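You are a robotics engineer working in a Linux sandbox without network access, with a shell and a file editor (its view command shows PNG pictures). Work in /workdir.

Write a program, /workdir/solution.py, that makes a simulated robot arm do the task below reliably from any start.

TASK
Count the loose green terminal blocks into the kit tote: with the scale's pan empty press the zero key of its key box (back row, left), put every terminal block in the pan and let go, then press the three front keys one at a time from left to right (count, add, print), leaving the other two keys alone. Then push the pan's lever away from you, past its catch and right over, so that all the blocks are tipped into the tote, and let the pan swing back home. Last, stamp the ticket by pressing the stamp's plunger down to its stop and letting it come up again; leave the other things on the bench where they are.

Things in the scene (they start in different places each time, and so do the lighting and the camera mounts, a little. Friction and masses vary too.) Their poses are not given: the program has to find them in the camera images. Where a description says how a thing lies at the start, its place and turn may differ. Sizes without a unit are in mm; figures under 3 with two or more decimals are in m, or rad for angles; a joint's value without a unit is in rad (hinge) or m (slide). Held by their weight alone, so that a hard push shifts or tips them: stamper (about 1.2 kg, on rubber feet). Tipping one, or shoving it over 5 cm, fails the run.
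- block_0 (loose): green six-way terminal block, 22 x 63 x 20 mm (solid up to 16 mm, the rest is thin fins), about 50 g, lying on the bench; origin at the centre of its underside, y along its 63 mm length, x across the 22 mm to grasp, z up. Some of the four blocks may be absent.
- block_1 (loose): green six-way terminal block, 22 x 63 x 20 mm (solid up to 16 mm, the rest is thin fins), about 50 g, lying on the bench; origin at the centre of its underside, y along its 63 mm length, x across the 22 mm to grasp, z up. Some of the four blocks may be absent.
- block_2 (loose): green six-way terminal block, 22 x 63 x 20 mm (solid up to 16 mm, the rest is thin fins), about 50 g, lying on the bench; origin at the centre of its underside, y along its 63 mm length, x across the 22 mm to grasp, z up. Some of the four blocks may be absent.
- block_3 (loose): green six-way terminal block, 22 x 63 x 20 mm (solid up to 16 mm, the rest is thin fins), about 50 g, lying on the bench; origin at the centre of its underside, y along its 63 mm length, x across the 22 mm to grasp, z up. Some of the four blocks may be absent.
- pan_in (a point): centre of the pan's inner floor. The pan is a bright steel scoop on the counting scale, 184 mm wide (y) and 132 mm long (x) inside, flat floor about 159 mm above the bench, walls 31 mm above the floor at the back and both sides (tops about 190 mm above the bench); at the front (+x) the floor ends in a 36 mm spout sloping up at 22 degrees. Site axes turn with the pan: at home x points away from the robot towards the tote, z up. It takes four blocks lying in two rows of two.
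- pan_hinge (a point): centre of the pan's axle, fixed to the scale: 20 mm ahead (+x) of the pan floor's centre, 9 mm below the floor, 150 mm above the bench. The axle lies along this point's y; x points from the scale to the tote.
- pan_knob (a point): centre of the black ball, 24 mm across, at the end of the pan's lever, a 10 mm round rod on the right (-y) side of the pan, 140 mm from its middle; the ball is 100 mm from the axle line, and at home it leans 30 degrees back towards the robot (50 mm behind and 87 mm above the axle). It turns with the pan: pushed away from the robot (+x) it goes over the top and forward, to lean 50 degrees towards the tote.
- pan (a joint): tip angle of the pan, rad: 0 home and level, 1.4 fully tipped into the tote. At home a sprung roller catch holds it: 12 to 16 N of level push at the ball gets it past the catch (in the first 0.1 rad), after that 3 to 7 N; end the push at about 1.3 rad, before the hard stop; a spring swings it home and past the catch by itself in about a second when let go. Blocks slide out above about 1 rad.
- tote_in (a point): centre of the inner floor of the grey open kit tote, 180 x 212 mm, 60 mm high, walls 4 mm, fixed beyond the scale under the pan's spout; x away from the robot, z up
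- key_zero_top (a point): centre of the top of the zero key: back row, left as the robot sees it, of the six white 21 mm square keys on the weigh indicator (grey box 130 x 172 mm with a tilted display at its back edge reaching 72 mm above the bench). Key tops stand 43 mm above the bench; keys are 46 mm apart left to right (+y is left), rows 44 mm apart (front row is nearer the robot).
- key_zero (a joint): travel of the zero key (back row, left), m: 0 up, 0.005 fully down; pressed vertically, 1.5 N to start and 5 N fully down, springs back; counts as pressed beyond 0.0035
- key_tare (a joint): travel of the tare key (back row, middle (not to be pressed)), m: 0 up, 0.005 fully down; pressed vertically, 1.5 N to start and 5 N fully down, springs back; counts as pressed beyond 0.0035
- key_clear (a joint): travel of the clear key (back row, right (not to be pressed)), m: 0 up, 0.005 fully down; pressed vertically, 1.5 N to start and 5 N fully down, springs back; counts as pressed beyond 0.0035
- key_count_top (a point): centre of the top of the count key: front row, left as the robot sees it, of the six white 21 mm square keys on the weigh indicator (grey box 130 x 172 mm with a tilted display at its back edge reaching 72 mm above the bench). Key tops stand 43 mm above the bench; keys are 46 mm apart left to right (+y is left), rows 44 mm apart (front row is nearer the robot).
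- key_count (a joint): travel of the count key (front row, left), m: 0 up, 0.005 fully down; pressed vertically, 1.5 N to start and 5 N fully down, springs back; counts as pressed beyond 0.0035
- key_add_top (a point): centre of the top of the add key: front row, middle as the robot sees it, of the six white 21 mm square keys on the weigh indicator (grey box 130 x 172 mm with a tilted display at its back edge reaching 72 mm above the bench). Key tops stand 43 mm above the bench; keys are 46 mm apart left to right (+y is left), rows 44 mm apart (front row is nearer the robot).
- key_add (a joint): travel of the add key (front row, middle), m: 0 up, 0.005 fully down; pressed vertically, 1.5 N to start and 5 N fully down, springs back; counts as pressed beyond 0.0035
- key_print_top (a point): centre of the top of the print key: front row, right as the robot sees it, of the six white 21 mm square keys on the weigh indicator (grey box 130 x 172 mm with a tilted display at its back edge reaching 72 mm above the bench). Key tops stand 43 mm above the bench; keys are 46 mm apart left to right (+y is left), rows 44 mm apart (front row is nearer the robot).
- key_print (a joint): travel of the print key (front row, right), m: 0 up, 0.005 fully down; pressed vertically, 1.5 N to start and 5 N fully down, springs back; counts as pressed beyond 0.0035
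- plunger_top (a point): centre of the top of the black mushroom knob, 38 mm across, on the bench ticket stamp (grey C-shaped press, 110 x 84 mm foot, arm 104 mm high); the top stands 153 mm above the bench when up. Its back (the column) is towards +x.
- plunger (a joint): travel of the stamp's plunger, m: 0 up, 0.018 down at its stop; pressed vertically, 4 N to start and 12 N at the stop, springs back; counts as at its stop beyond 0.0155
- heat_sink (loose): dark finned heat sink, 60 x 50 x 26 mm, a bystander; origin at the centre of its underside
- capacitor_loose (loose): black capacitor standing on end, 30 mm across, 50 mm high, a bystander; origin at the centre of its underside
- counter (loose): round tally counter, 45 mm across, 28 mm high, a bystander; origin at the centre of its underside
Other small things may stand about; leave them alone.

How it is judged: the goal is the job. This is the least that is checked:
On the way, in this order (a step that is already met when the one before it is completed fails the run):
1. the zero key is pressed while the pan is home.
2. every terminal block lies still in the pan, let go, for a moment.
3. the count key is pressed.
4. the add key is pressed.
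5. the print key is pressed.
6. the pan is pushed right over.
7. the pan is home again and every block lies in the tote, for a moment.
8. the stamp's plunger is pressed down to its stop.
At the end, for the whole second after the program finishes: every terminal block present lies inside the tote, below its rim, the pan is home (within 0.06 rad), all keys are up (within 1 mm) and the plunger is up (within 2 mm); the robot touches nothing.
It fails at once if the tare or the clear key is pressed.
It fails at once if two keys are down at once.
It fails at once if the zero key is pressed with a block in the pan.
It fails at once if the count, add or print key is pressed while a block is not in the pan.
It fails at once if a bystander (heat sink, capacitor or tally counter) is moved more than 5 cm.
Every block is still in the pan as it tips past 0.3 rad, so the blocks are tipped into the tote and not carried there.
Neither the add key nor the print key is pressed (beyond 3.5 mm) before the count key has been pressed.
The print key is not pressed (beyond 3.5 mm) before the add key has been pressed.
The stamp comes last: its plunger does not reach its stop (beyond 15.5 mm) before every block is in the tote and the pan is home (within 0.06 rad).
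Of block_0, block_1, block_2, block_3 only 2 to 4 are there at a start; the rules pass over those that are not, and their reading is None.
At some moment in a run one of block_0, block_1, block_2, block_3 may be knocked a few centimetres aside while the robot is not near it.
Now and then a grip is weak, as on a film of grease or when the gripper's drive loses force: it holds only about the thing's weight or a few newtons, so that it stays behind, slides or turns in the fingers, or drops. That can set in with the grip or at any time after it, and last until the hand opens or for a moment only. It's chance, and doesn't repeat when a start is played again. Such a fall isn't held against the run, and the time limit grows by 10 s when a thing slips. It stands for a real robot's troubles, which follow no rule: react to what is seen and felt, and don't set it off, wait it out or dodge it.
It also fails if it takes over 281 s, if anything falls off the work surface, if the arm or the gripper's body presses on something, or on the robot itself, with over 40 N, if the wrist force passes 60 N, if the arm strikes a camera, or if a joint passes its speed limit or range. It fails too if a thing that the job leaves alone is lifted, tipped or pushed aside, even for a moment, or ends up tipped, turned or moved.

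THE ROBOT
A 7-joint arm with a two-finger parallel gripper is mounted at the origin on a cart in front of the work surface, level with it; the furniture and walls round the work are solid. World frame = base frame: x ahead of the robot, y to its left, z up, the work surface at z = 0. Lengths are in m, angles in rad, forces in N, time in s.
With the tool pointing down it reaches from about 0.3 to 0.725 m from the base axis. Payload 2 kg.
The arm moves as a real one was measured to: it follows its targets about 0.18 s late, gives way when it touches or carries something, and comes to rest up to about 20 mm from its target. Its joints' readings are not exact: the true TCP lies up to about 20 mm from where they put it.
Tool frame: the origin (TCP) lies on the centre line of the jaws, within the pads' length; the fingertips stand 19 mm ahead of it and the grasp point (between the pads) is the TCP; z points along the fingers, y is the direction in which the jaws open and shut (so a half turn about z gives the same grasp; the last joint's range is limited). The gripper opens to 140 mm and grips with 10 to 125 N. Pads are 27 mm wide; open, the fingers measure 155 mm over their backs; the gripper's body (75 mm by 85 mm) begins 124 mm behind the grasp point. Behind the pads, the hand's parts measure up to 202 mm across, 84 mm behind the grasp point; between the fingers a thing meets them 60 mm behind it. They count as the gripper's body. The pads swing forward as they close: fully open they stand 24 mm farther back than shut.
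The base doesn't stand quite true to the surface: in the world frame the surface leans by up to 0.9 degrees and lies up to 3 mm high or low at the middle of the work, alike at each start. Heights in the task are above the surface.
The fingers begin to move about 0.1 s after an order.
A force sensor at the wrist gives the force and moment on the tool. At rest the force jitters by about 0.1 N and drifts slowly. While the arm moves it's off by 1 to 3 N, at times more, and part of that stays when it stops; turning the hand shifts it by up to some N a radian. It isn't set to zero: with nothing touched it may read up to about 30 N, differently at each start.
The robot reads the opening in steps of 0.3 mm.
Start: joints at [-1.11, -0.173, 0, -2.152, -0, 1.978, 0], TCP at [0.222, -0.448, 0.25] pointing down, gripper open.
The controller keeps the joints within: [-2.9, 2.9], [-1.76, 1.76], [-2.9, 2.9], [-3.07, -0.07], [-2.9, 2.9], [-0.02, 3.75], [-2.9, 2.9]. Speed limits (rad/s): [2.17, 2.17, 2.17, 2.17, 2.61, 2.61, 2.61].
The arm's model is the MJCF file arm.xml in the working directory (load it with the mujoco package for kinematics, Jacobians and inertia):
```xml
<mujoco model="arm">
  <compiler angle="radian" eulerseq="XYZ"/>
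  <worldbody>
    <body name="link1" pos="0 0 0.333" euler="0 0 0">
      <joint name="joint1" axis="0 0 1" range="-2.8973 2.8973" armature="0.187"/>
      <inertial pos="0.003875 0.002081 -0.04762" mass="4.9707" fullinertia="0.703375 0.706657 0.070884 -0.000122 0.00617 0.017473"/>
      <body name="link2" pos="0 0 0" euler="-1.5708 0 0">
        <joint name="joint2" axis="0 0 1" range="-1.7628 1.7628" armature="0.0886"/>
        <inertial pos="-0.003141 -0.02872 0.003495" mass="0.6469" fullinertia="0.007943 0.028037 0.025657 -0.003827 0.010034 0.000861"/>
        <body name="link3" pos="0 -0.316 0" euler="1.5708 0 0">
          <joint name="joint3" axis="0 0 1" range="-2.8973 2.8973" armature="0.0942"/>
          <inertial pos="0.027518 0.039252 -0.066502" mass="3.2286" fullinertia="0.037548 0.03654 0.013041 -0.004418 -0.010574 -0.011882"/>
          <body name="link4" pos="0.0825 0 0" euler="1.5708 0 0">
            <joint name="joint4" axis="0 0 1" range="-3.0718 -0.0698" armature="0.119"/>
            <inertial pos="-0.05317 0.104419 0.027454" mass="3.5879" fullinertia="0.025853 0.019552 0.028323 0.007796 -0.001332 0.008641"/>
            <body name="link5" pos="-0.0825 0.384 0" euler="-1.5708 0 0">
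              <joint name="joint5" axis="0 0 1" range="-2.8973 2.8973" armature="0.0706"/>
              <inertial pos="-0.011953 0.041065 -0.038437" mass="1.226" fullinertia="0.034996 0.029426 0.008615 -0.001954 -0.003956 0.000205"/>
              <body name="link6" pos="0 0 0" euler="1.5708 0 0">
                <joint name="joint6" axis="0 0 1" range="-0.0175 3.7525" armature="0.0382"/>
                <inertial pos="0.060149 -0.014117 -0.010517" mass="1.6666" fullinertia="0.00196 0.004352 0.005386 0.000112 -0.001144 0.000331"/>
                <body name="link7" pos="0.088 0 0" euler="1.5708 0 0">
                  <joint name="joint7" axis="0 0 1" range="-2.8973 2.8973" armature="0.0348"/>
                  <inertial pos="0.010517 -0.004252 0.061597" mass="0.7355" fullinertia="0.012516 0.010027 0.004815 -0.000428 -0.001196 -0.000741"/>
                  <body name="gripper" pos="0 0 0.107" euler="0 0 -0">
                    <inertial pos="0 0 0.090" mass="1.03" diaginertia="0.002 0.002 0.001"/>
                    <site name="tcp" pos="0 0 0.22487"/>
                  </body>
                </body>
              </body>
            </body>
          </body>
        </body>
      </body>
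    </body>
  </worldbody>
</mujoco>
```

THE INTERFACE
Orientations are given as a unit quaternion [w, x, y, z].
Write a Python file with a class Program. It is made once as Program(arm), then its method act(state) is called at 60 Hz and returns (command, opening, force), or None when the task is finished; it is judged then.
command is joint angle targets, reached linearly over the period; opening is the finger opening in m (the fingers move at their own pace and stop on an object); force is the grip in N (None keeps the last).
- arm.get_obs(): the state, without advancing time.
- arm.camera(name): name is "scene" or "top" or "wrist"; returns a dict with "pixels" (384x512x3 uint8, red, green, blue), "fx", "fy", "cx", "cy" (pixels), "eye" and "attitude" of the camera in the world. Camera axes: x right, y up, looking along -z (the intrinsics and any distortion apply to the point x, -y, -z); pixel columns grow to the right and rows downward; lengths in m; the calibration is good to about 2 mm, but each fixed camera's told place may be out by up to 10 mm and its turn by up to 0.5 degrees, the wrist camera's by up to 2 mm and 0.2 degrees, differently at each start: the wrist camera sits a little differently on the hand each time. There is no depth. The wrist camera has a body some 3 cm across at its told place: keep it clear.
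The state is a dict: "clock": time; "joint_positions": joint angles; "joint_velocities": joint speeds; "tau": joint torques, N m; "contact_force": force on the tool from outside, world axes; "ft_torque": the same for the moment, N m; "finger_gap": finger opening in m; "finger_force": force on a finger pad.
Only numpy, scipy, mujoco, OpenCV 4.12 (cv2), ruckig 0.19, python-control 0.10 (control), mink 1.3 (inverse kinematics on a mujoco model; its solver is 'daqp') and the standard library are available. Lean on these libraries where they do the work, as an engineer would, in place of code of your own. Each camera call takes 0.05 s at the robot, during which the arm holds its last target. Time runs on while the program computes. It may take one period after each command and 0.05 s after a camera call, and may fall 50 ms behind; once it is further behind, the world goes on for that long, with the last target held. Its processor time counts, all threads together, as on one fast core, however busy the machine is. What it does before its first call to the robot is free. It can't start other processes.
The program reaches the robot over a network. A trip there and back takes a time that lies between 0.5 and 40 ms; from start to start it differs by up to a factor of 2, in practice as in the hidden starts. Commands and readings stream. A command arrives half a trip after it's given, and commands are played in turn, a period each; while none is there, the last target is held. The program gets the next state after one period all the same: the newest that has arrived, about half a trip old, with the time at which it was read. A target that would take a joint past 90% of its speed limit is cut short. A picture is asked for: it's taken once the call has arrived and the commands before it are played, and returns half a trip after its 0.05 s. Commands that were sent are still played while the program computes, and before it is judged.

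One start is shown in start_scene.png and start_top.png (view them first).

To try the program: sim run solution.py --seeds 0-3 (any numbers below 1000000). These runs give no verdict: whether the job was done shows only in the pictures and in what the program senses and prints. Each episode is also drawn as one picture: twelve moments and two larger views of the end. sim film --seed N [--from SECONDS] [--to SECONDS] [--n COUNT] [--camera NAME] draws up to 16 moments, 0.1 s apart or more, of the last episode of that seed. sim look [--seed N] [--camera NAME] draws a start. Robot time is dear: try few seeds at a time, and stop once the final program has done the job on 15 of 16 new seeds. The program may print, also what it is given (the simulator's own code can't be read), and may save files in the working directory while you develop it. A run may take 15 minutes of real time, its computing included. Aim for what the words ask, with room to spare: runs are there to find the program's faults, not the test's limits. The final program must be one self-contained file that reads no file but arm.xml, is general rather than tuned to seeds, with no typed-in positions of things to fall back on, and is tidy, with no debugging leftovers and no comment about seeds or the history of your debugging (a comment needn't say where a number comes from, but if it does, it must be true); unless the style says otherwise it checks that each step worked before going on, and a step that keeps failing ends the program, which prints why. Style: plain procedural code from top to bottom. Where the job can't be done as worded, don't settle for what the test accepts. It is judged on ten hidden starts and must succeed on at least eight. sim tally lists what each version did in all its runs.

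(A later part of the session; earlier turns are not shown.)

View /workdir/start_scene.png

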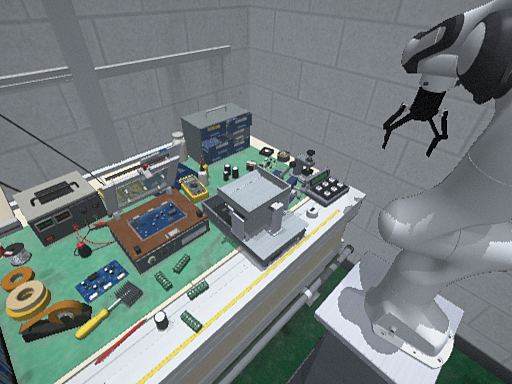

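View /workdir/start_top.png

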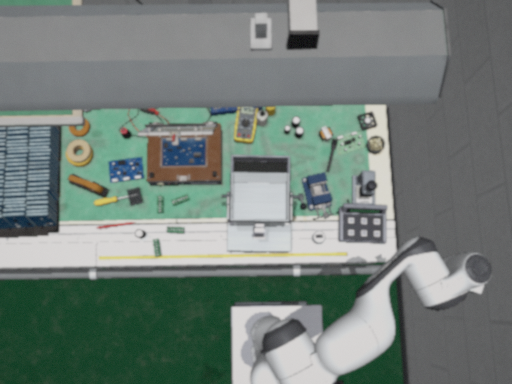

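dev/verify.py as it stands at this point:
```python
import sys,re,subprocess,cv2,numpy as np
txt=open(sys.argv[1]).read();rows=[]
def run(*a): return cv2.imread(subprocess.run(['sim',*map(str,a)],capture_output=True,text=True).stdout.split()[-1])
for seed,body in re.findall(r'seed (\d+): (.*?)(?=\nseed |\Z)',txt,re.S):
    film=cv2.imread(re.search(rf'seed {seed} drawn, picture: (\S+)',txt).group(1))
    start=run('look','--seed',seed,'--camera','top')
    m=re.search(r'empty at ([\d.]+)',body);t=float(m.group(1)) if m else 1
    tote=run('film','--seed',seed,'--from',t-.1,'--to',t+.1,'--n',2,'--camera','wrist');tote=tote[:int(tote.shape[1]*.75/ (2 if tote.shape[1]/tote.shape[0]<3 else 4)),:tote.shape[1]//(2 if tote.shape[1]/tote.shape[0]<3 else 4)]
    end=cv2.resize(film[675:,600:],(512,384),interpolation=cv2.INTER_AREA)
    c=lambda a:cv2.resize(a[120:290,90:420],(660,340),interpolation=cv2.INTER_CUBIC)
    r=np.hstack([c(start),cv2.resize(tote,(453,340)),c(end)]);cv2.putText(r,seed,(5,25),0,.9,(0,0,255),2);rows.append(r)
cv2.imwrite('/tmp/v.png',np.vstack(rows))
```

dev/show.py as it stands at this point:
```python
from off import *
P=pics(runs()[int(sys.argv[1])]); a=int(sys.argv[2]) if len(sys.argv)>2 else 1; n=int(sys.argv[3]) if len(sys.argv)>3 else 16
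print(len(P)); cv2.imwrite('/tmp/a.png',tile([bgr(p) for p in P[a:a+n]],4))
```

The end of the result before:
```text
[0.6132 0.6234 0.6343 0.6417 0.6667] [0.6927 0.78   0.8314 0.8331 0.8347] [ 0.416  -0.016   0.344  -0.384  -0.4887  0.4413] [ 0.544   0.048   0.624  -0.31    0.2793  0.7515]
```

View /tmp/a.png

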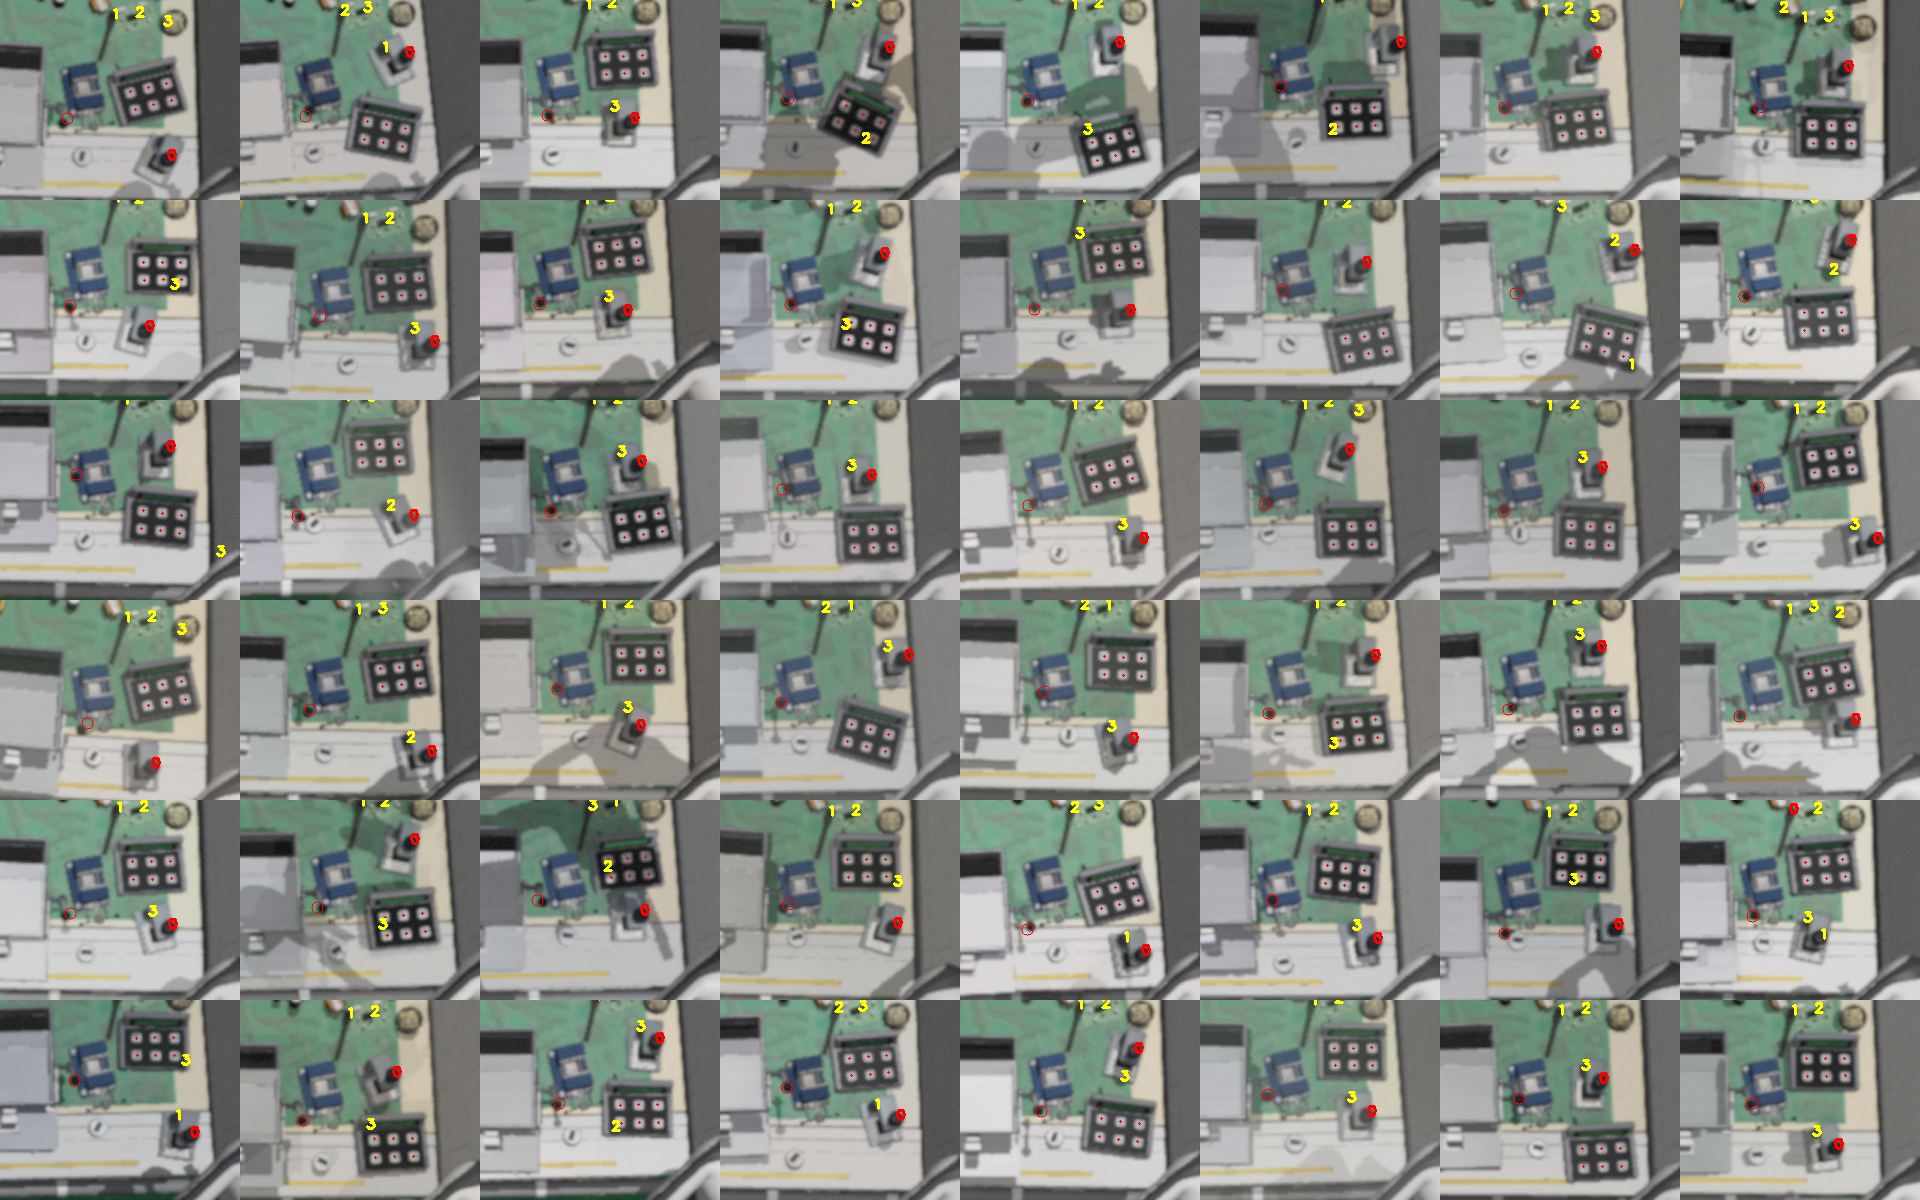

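```bash
cd /workdir && sim run solution.py --seeds 104-109 > /tmp/r2.txt; cat /tmp/r2.txt; python dev/verify.py /tmp/r2.txt; sim tally | tail -1
```

View /tmp/v.png

```text
seed 104: ran (135.3 s, 2.41 s of it while the program computed)
  peaks (forces smoothed over 0.04 s; joint_speed as a share of its limit): {'wrist_N': 21.82, 'joint_speed': 0.58}
  printed:
    zero key pressed 5.0 mm with 10 N
    3 blocks on the bench
    3 blocks in the pan and none left on the bench
    count key pressed 5.0 mm with 10 N
    add key pressed 4.8 mm with 10 N
    print key pressed 4.5 mm with 10 N
    lever held over against 4.6 N, 0.3 mm from the end of the push
    pan home and empty at 123.5 s; about 3 blocks in sight in the tote
    stamp pressed 18.3 mm with 19 N
    done: 3 blocks counted, tipped into the tote and stamped
seed 105: ran (157.75 s, 2.86 s of it while the program computed)
  peaks (forces smoothed over 0.04 s; joint_speed as a share of its limit): {'wrist_N': 21.78, 'joint_speed': 0.57}
  printed:
    zero key pressed 4.8 mm with 10 N
    4 blocks on the bench
    4 blocks in the pan and none left on the bench
    count key pressed 5.1 mm with 10 N
    add key pressed 4.9 mm with 10 N
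    print key pressed 4.9 mm with 10 N
    lever held over against 4.5 N, 0.8 mm from the end of the push
    pan home and empty at 145.4 s; about 4 blocks in sight in the tote
    stamp pressed 18.7 mm with 19 N
    done: 4 blocks counted, tipped into the tote and stamped
seed 106: ran (139.33 s, 2.63 s of it while the program computed)
  peaks (forces smoothed over 0.04 s; joint_speed as a share of its limit): {'wrist_N': 22.28, 'joint_speed': 0.52}
  printed:
    zero key pressed 4.9 mm with 10 N
    3 blocks on the bench
    3 blocks in the pan and none left on the bench
    count key pressed 5.3 mm with 10 N
    add key pressed 5.3 mm with 10 N
    print key pressed 5.2 mm with 10 N
    lever held over against 4.8 N, 0.5 mm from the end of the push
    pan home and empty at 127.8 s; about 3 blocks in sight in the tote
    stamp pressed 18.4 mm with 19 N
    done: 3 blocks counted, tipped into the tote and stamped
seed 107: ran (134.04 s, 2.54 s of it while the program computed)
  peaks (forces smoothed over 0.04 s; joint_speed as a share of its limit): {'wrist_N': 21.65, 'joint_speed': 0.62}
  printed:
    zero key pressed 5.0 mm with 10 N
    3 blocks on the bench
    3 blocks in the pan and none left on the bench
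    count key pressed 4.7 mm with 10 N
    add key pressed 4.8 mm with 10 N
    print key pressed 5.1 mm with 10 N
    lever held over against 4.4 N, 0.7 mm from the end of the push
    pan home and empty at 122.7 s; about 3 blocks in sight in the tote
    stamp pressed 18.4 mm with 18 N
    done: 3 blocks counted, tipped into the tote and stamped
seed 108: ran (113.74 s, 2.24 s of it while the program computed)
  peaks (forces smoothed over 0.04 s; joint_speed as a share of its limit): {'wrist_N': 22.02, 'joint_speed': 0.52}
  printed:
    zero key pressed 4.9 mm with 11 N
    2 blocks on the bench
    2 blocks in the pan and none left on the bench
    count key pressed 5.2 mm with 11 N
    add key pressed 4.9 mm with 12 N
    print key pressed 5.0 mm with 11 N
    lever held over against 4.8 N, 0.6 mm from the end of the push
    pan home and empty at 101.4 s; about 4 blocks in sight in the tote
    stamp pressed 18.7 mm with 19 N
    done: 2 blocks counted, tipped into the tote and stamped
seed 109: ran (134.96 s, 2.26 s of it while the program computed)
  peaks (forces smoothed over 0.04 s; joint_speed as a share of its limit): {'wrist_N': 21.65, 'joint_speed': 0.58}
  printed:
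    zero key pressed 4.9 mm with 10 N
    3 blocks on the bench
    3 blocks in the pan and none left on the bench
    count key pressed 5.0 mm with 10 N
    add key pressed 5.1 mm with 10 N
    print key pressed 4.6 mm with 10 N
    lever held over against 4.4 N, 0.6 mm from the end of the push
    pan home and empty at 123.2 s; about 2 blocks in sight in the tote
    stamp pressed 18.4 mm with 19 N
    done: 3 blocks counted, tipped into the tote and stamped
seed 104 drawn, picture: /workdir/pics/film_20_104.png
seed 105 drawn, picture: /workdir/pics/film_20_105.png
seed 106 drawn, picture: /workdir/pics/film_20_106.png
seed 107 drawn, picture: /workdir/pics/film_20_107.png
seed 108 drawn, picture: /workdir/pics/film_20_108.png
seed 109 drawn, picture: /workdir/pics/film_20_109.png
6 run
version 9, solution.py as it stands: 10 runs, on seeds 100-109; peak wrist force 22 N, highest fall 94 mm, largest shift of a thing to be left alone 0 mm
```

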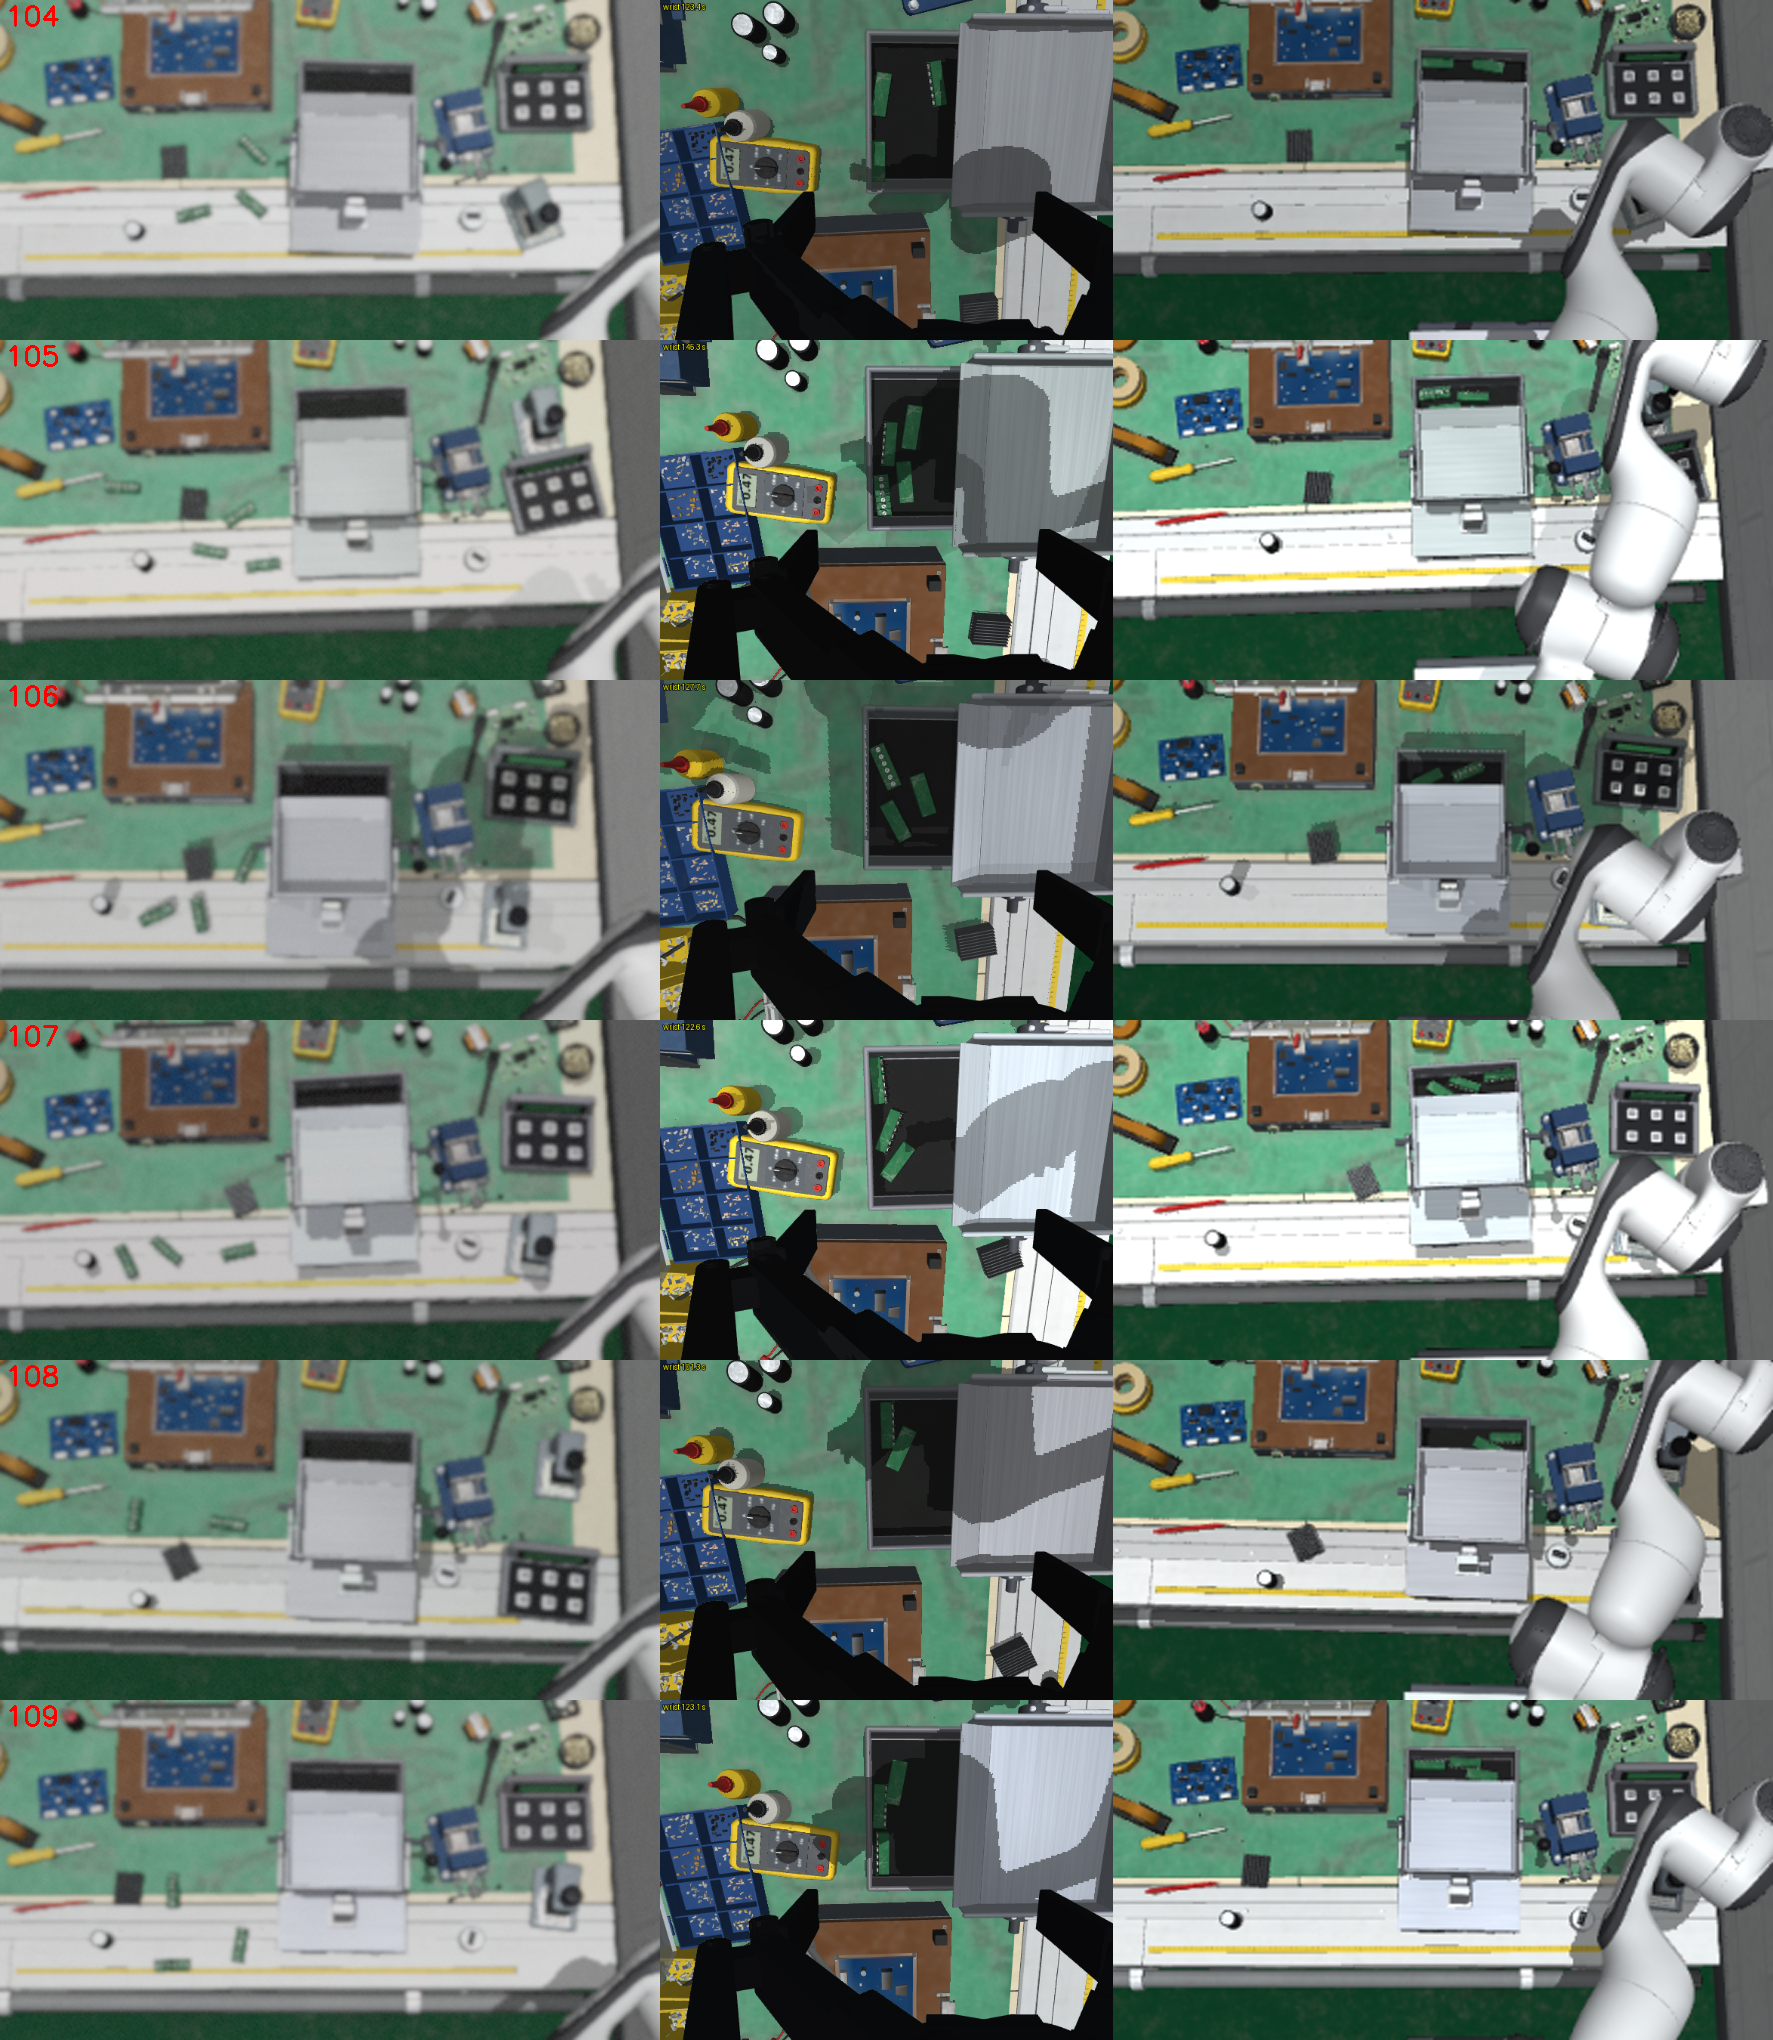

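```bash
cd /workdir && sim run solution.py --seeds 110-115 > /tmp/r3.txt; cat /tmp/r3.txt; python dev/verify.py /tmp/r3.txt; sim tally | tail -1
```

View /tmp/v.png

```text
seed 110: ran (134.64 s, 2.55 s of it while the program computed)
  peaks (forces smoothed over 0.04 s; joint_speed as a share of its limit): {'wrist_N': 21.82, 'joint_speed': 0.59}
  printed:
    zero key pressed 4.8 mm with 10 N
    3 blocks on the bench
    3 blocks in the pan and none left on the bench
    count key pressed 4.8 mm with 10 N
    add key pressed 4.7 mm with 10 N
    print key pressed 5.1 mm with 10 N
    lever held over against 5.1 N, 0.6 mm from the end of the push
    pan home and empty at 122.9 s; about 3 blocks in sight in the tote
    stamp pressed 18.5 mm with 19 N
    done: 3 blocks counted, tipped into the tote and stamped
seed 111: ran (114.62 s, 2.45 s of it while the program computed)
  peaks (forces smoothed over 0.04 s; joint_speed as a share of its limit): {'wrist_N': 21.76, 'joint_speed': 0.53}
  printed:
    zero key pressed 5.0 mm with 10 N
    2 blocks on the bench
    2 blocks in the pan and none left on the bench
    count key pressed 4.5 mm with 10 N
    add key pressed 5.1 mm with 10 N
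    print key pressed 5.2 mm with 10 N
    lever held over against 4.3 N, 0.4 mm from the end of the push
    pan home and empty at 103.1 s; about 2 blocks in sight in the tote
    stamp pressed 18.4 mm with 19 N
    done: 2 blocks counted, tipped into the tote and stamped
seed 112: ran (133.77 s, 2.46 s of it while the program computed)
  peaks (forces smoothed over 0.04 s; joint_speed as a share of its limit): {'wrist_N': 21.69, 'joint_speed': 0.53}
  printed:
    zero key pressed 5.1 mm with 10 N
    3 blocks on the bench
    3 blocks in the pan and none left on the bench
    count key pressed 4.8 mm with 12 N
    add key pressed 4.8 mm with 11 N
    print key pressed 5.0 mm with 10 N
    lever held over against 4.6 N, 0.7 mm from the end of the push
    pan home and empty at 122.0 s; about 3 blocks in sight in the tote
    stamp pressed 18.6 mm with 19 N
    done: 3 blocks counted, tipped into the tote and stamped
seed 113: ran (114.91 s, 2.53 s of it while the program computed)
  peaks (forces smoothed over 0.04 s; joint_speed as a share of its limit): {'wrist_N': 21.76, 'joint_speed': 0.54}
  printed:
    zero key pressed 5.0 mm with 11 N
    2 blocks on the bench
    2 blocks in the pan and none left on the bench
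    count key pressed 5.1 mm with 10 N
    add key pressed 5.0 mm with 11 N
    print key pressed 4.9 mm with 11 N
    lever held over against 4.3 N, 0.7 mm from the end of the push
    pan home and empty at 103.5 s; about 2 blocks in sight in the tote
    stamp pressed 18.5 mm with 19 N
    done: 2 blocks counted, tipped into the tote and stamped
seed 114: ran (137.11 s, 2.46 s of it while the program computed)
  peaks (forces smoothed over 0.04 s; joint_speed as a share of its limit): {'wrist_N': 21.96, 'joint_speed': 0.74}
  printed:
    zero key pressed 4.8 mm with 10 N
    3 blocks on the bench
    3 blocks in the pan and none left on the bench
    count key pressed 4.7 mm with 11 N
    add key pressed 4.9 mm with 10 N
    print key pressed 4.7 mm with 10 N
    lever held over against 5.5 N, 0.6 mm from the end of the push
    pan home and empty at 125.6 s; about 3 blocks in sight in the tote
    stamp pressed 18.6 mm with 19 N
    done: 3 blocks counted, tipped into the tote and stamped
seed 115: ran (112.76 s, 2.22 s of it while the program computed)
  peaks (forces smoothed over 0.04 s; joint_speed as a share of its limit): {'wrist_N': 21.92, 'joint_speed': 0.46}
  printed:
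    zero key pressed 4.8 mm with 10 N
    2 blocks on the bench
    2 blocks in the pan and none left on the bench
    count key pressed 5.1 mm with 10 N
    add key pressed 4.7 mm with 10 N
    print key pressed 5.1 mm with 10 N
    lever held over against 4.7 N, 0.6 mm from the end of the push
    pan home and empty at 101.4 s; about 2 blocks in sight in the tote
    stamp pressed 18.4 mm with 19 N
    done: 2 blocks counted, tipped into the tote and stamped
seed 110 drawn, picture: /workdir/pics/film_26_110.png
seed 111 drawn, picture: /workdir/pics/film_26_111.png
seed 112 drawn, picture: /workdir/pics/film_26_112.png
seed 113 drawn, picture: /workdir/pics/film_26_113.png
seed 114 drawn, picture: /workdir/pics/film_26_114.png
seed 115 drawn, picture: /workdir/pics/film_26_115.png
6 run
version 9, solution.py as it stands: 16 runs, on seeds 100-115; peak wrist force 22 N, highest fall 94 mm, largest shift of a thing to be left alone 0 mm
```

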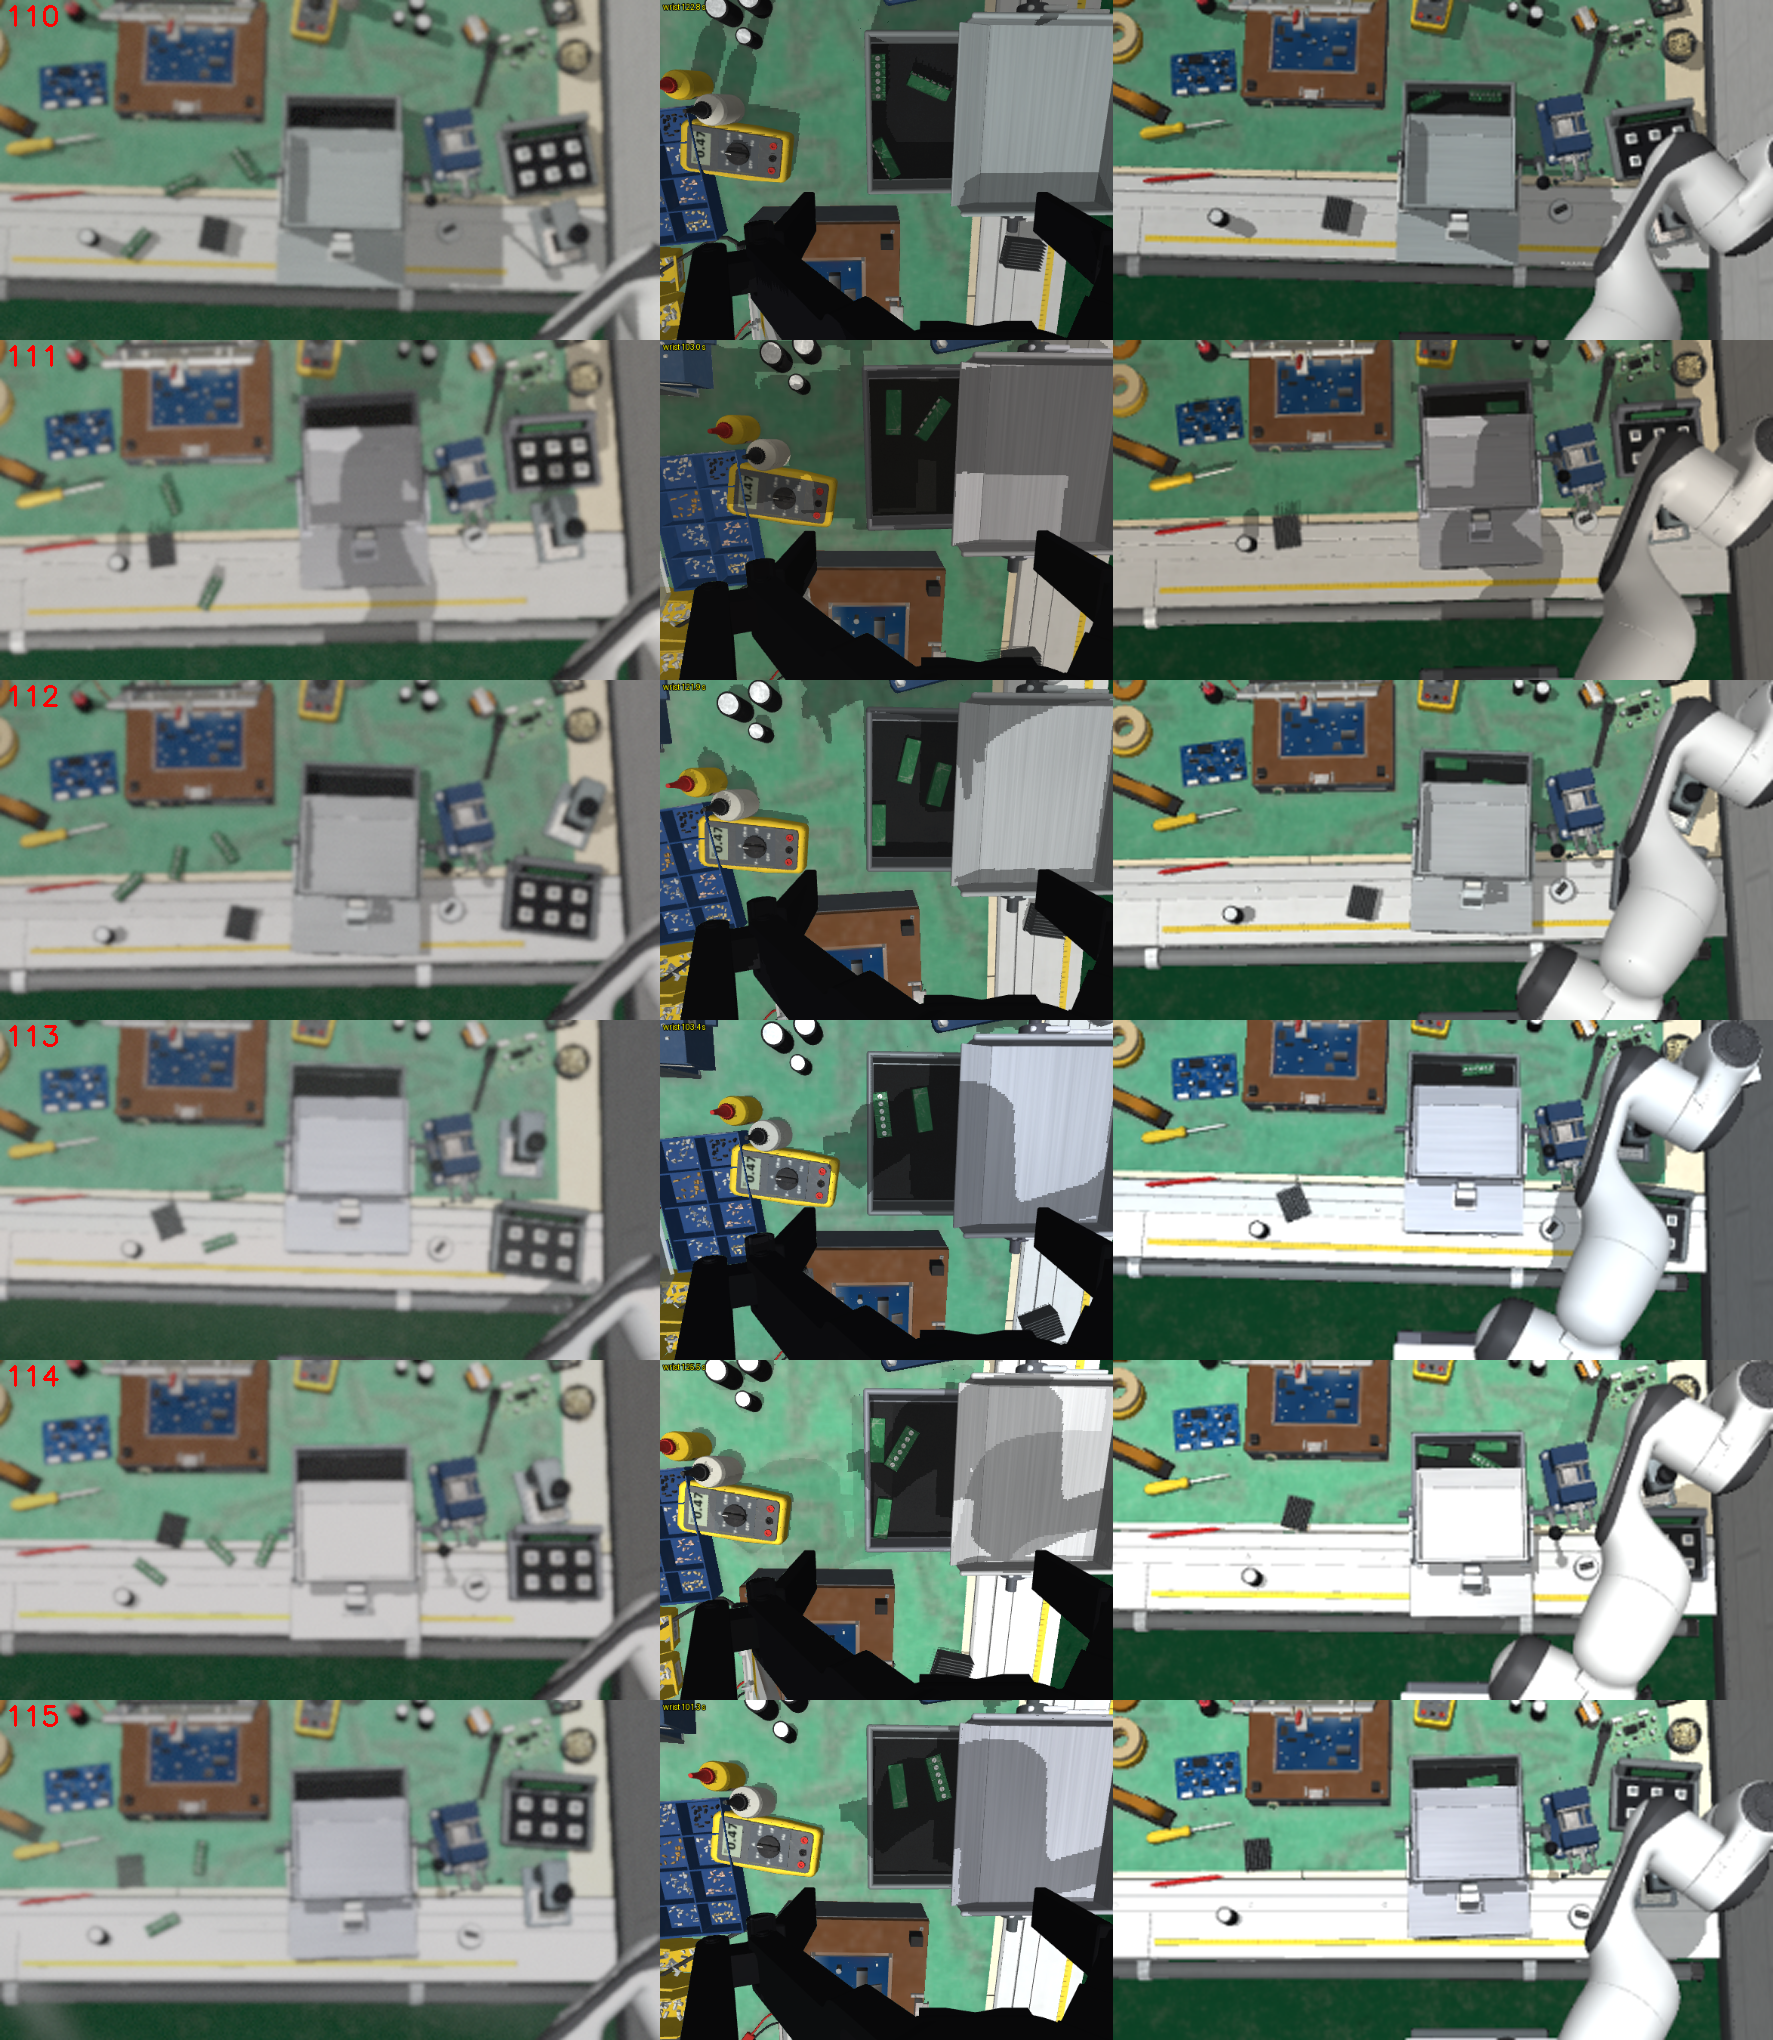

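```bash
cd /workdir && a=$(sim film --seed 102 --from 11.5 --to 14.5 --n 4 --camera wrist | awk '{print $2}'); b=$(sim film --seed 102 --from 91.5 --to 102.5 --n 12 --camera wrist | awk '{print $2}'); python -c "
import cv2,numpy as np
a,b=cv2.imread('$a'),cv2.imread('$b');a=cv2.resize(a,(b.shape[1],a.shape[0]*b.shape[1]//a.shape[1]));cv2.imwrite('/tmp/a.png',np.vstack([a,b]))"
python - <<'E'
import ast,re
s=open('/workdir/solution.py').read();t=ast.parse(s)
names=[n.name for n in t.body if isinstance(n,ast.FunctionDef)]+[x.id for n in t.body if isinstance(n,ast.Assign) for tg in n.targets for x in ast.walk(tg) if isinstance(x,ast.Name)]
print('unused:',[n for n in names if len(re.findall(r'\b'+n+r'\b',s))<2],'lines',s.count('\n'));print(re.findall(r'.*(?:seed|debug|open\(|pickle).*',s))
E
grep -n "print(" solution.py; sim tally
```

View /tmp/a.png

```text
unused: [] lines 993
[]
578:def footprint(block):
651:        points = np.r_[hand_at(target, held.opening), footprint(block)]
720:    print(f"{name} pressed {travelled * 1000:.1f} mm with {forces[-1]:.0f} N")
776:    others = [footprint(other) for other in blocks if other is not block and other.score > 0.45]
795:        print("the fingers did not come down on the bench beside the block")
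808:    print("the fingers missed the block")
817:        print("the block has no room round it for the fingers" if block else "the block has moved")
827:        print("the block has moved")
831:    away = max(0.0, 0.14 - to_local(scale, footprint(block))[:, 1].min())
835:        print("the block slipped out as it was lifted")
848:            print("the block slipped out on the way")
857:        print("the block slipped out over the pan")
867:    print(f"{total} blocks on the bench")
885:    print(f"{total} blocks in the pan and none left on the bench")
920:    print(f"lever held over against {spring:.1f} N, {short * 1000:.1f} mm from the end of the push")
940:    print(f"pan home and empty at {robot.state['clock']:.1f} s; about {seen} blocks in sight in the tote")
978:    print(f"done: {total} blocks counted, tipped into the tote and stamped")
992:            print(f"stopped: {failure}")
version 1, dev/probe0.py: 2 runs, on seeds 0-1; peak wrist force 0 N, highest fall 0 mm, largest shift of a thing to be left alone 0 mm
version 2, dev/probe1.py: 1 runs, on seeds 20; peak wrist force 66 N, highest fall 0 mm, largest shift of a thing to be left alone 0 mm
version 3, dev/probe1.py: 2 runs, on seeds 9,20; peak wrist force 1 N, highest fall 0 mm, largest shift of a thing to be left alone 0 mm
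version 4, dev/rec.py: 1 runs, on seeds 0; peak wrist force 12 N, highest fall 0 mm, largest shift of a thing to be left alone 0 mm
version 5, dev/rec.py: 1 runs, on seeds 20; peak wrist force 22 N, highest fall 86 mm, largest shift of a thing to be left alone 0 mm
version 6, dev/rec_a.py: 1 runs, on seeds 9; peak wrist force 21 N, highest fall 182 mm, largest shift of a thing to be left alone 21 mm
version 7, dev/rec_b.py: 1 runs, on seeds 27; peak wrist force 21 N, highest fall 114 mm, largest shift of a thing to be left alone 0 mm
version 8, dev/rec_a.py: 1 runs, on seeds 9; peak wrist force 15 N, highest fall 196 mm, largest shift of a thing to be left alone 1 mm
version 9, solution.py as it stands: 16 runs, on seeds 100-115; peak wrist force 22 N, highest fall 94 mm, largest shift of a thing to be left alone 0 mm
```

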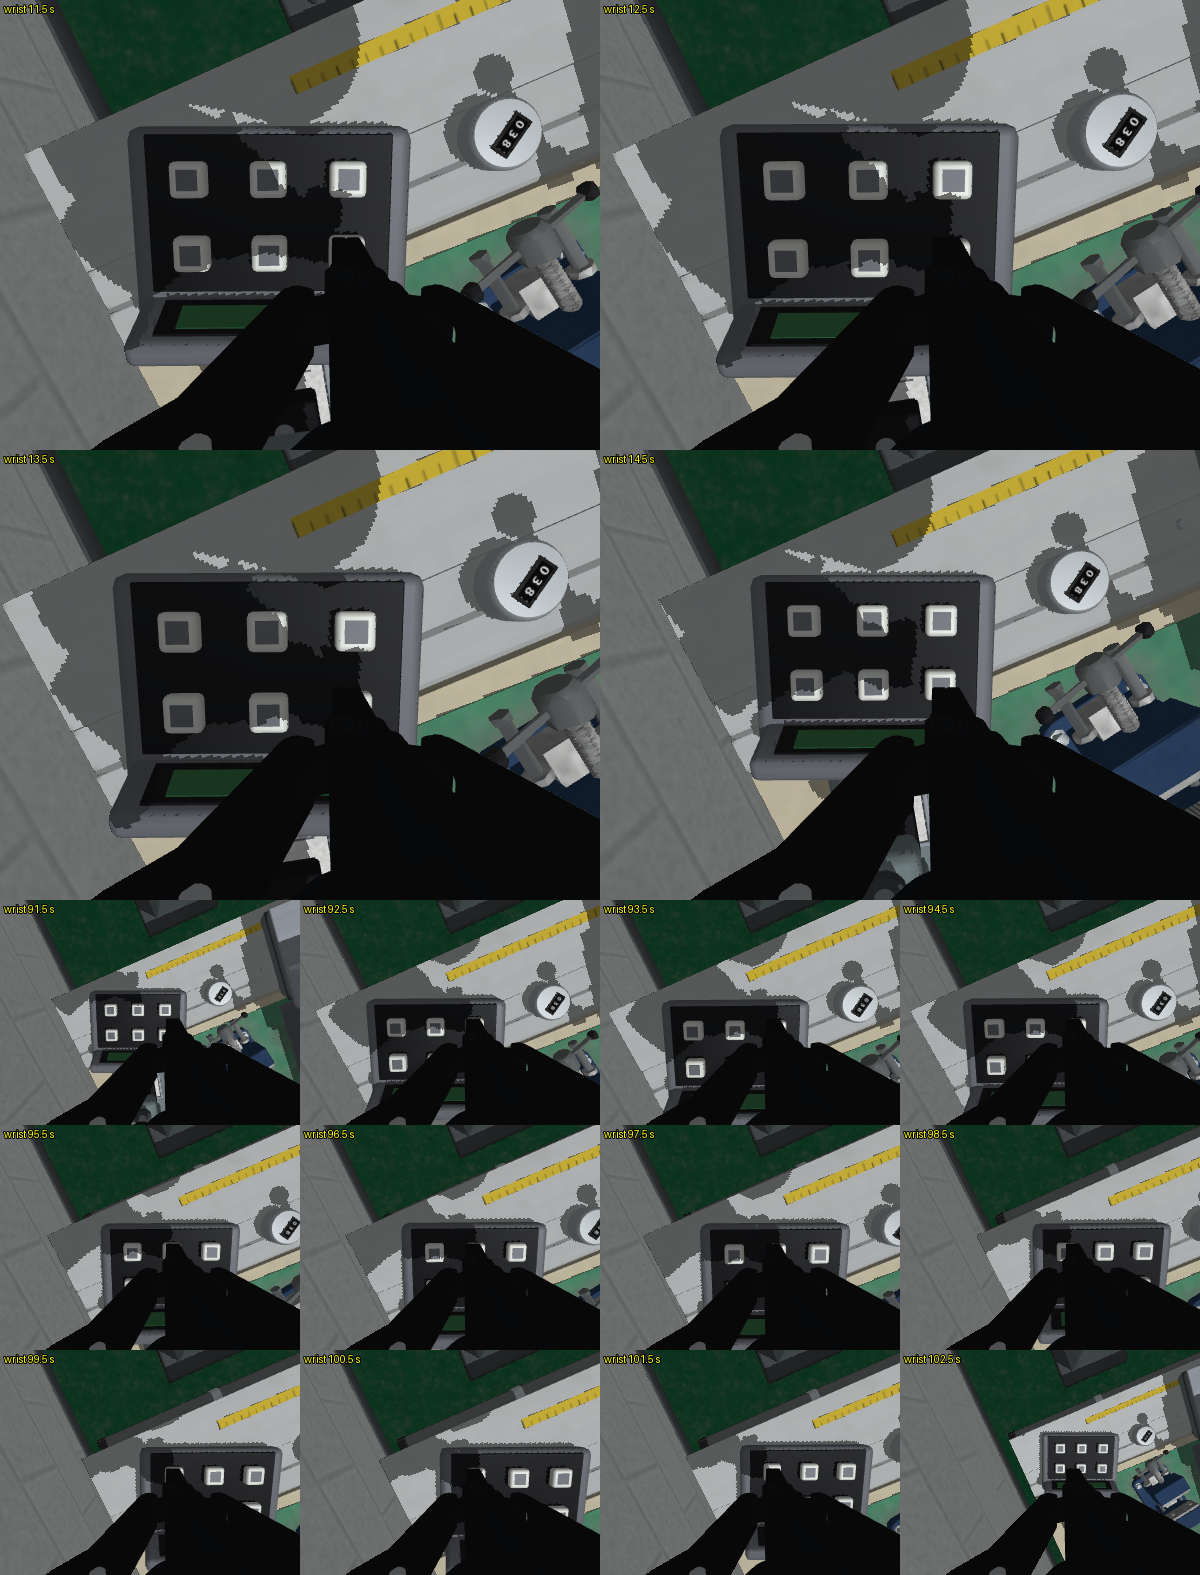

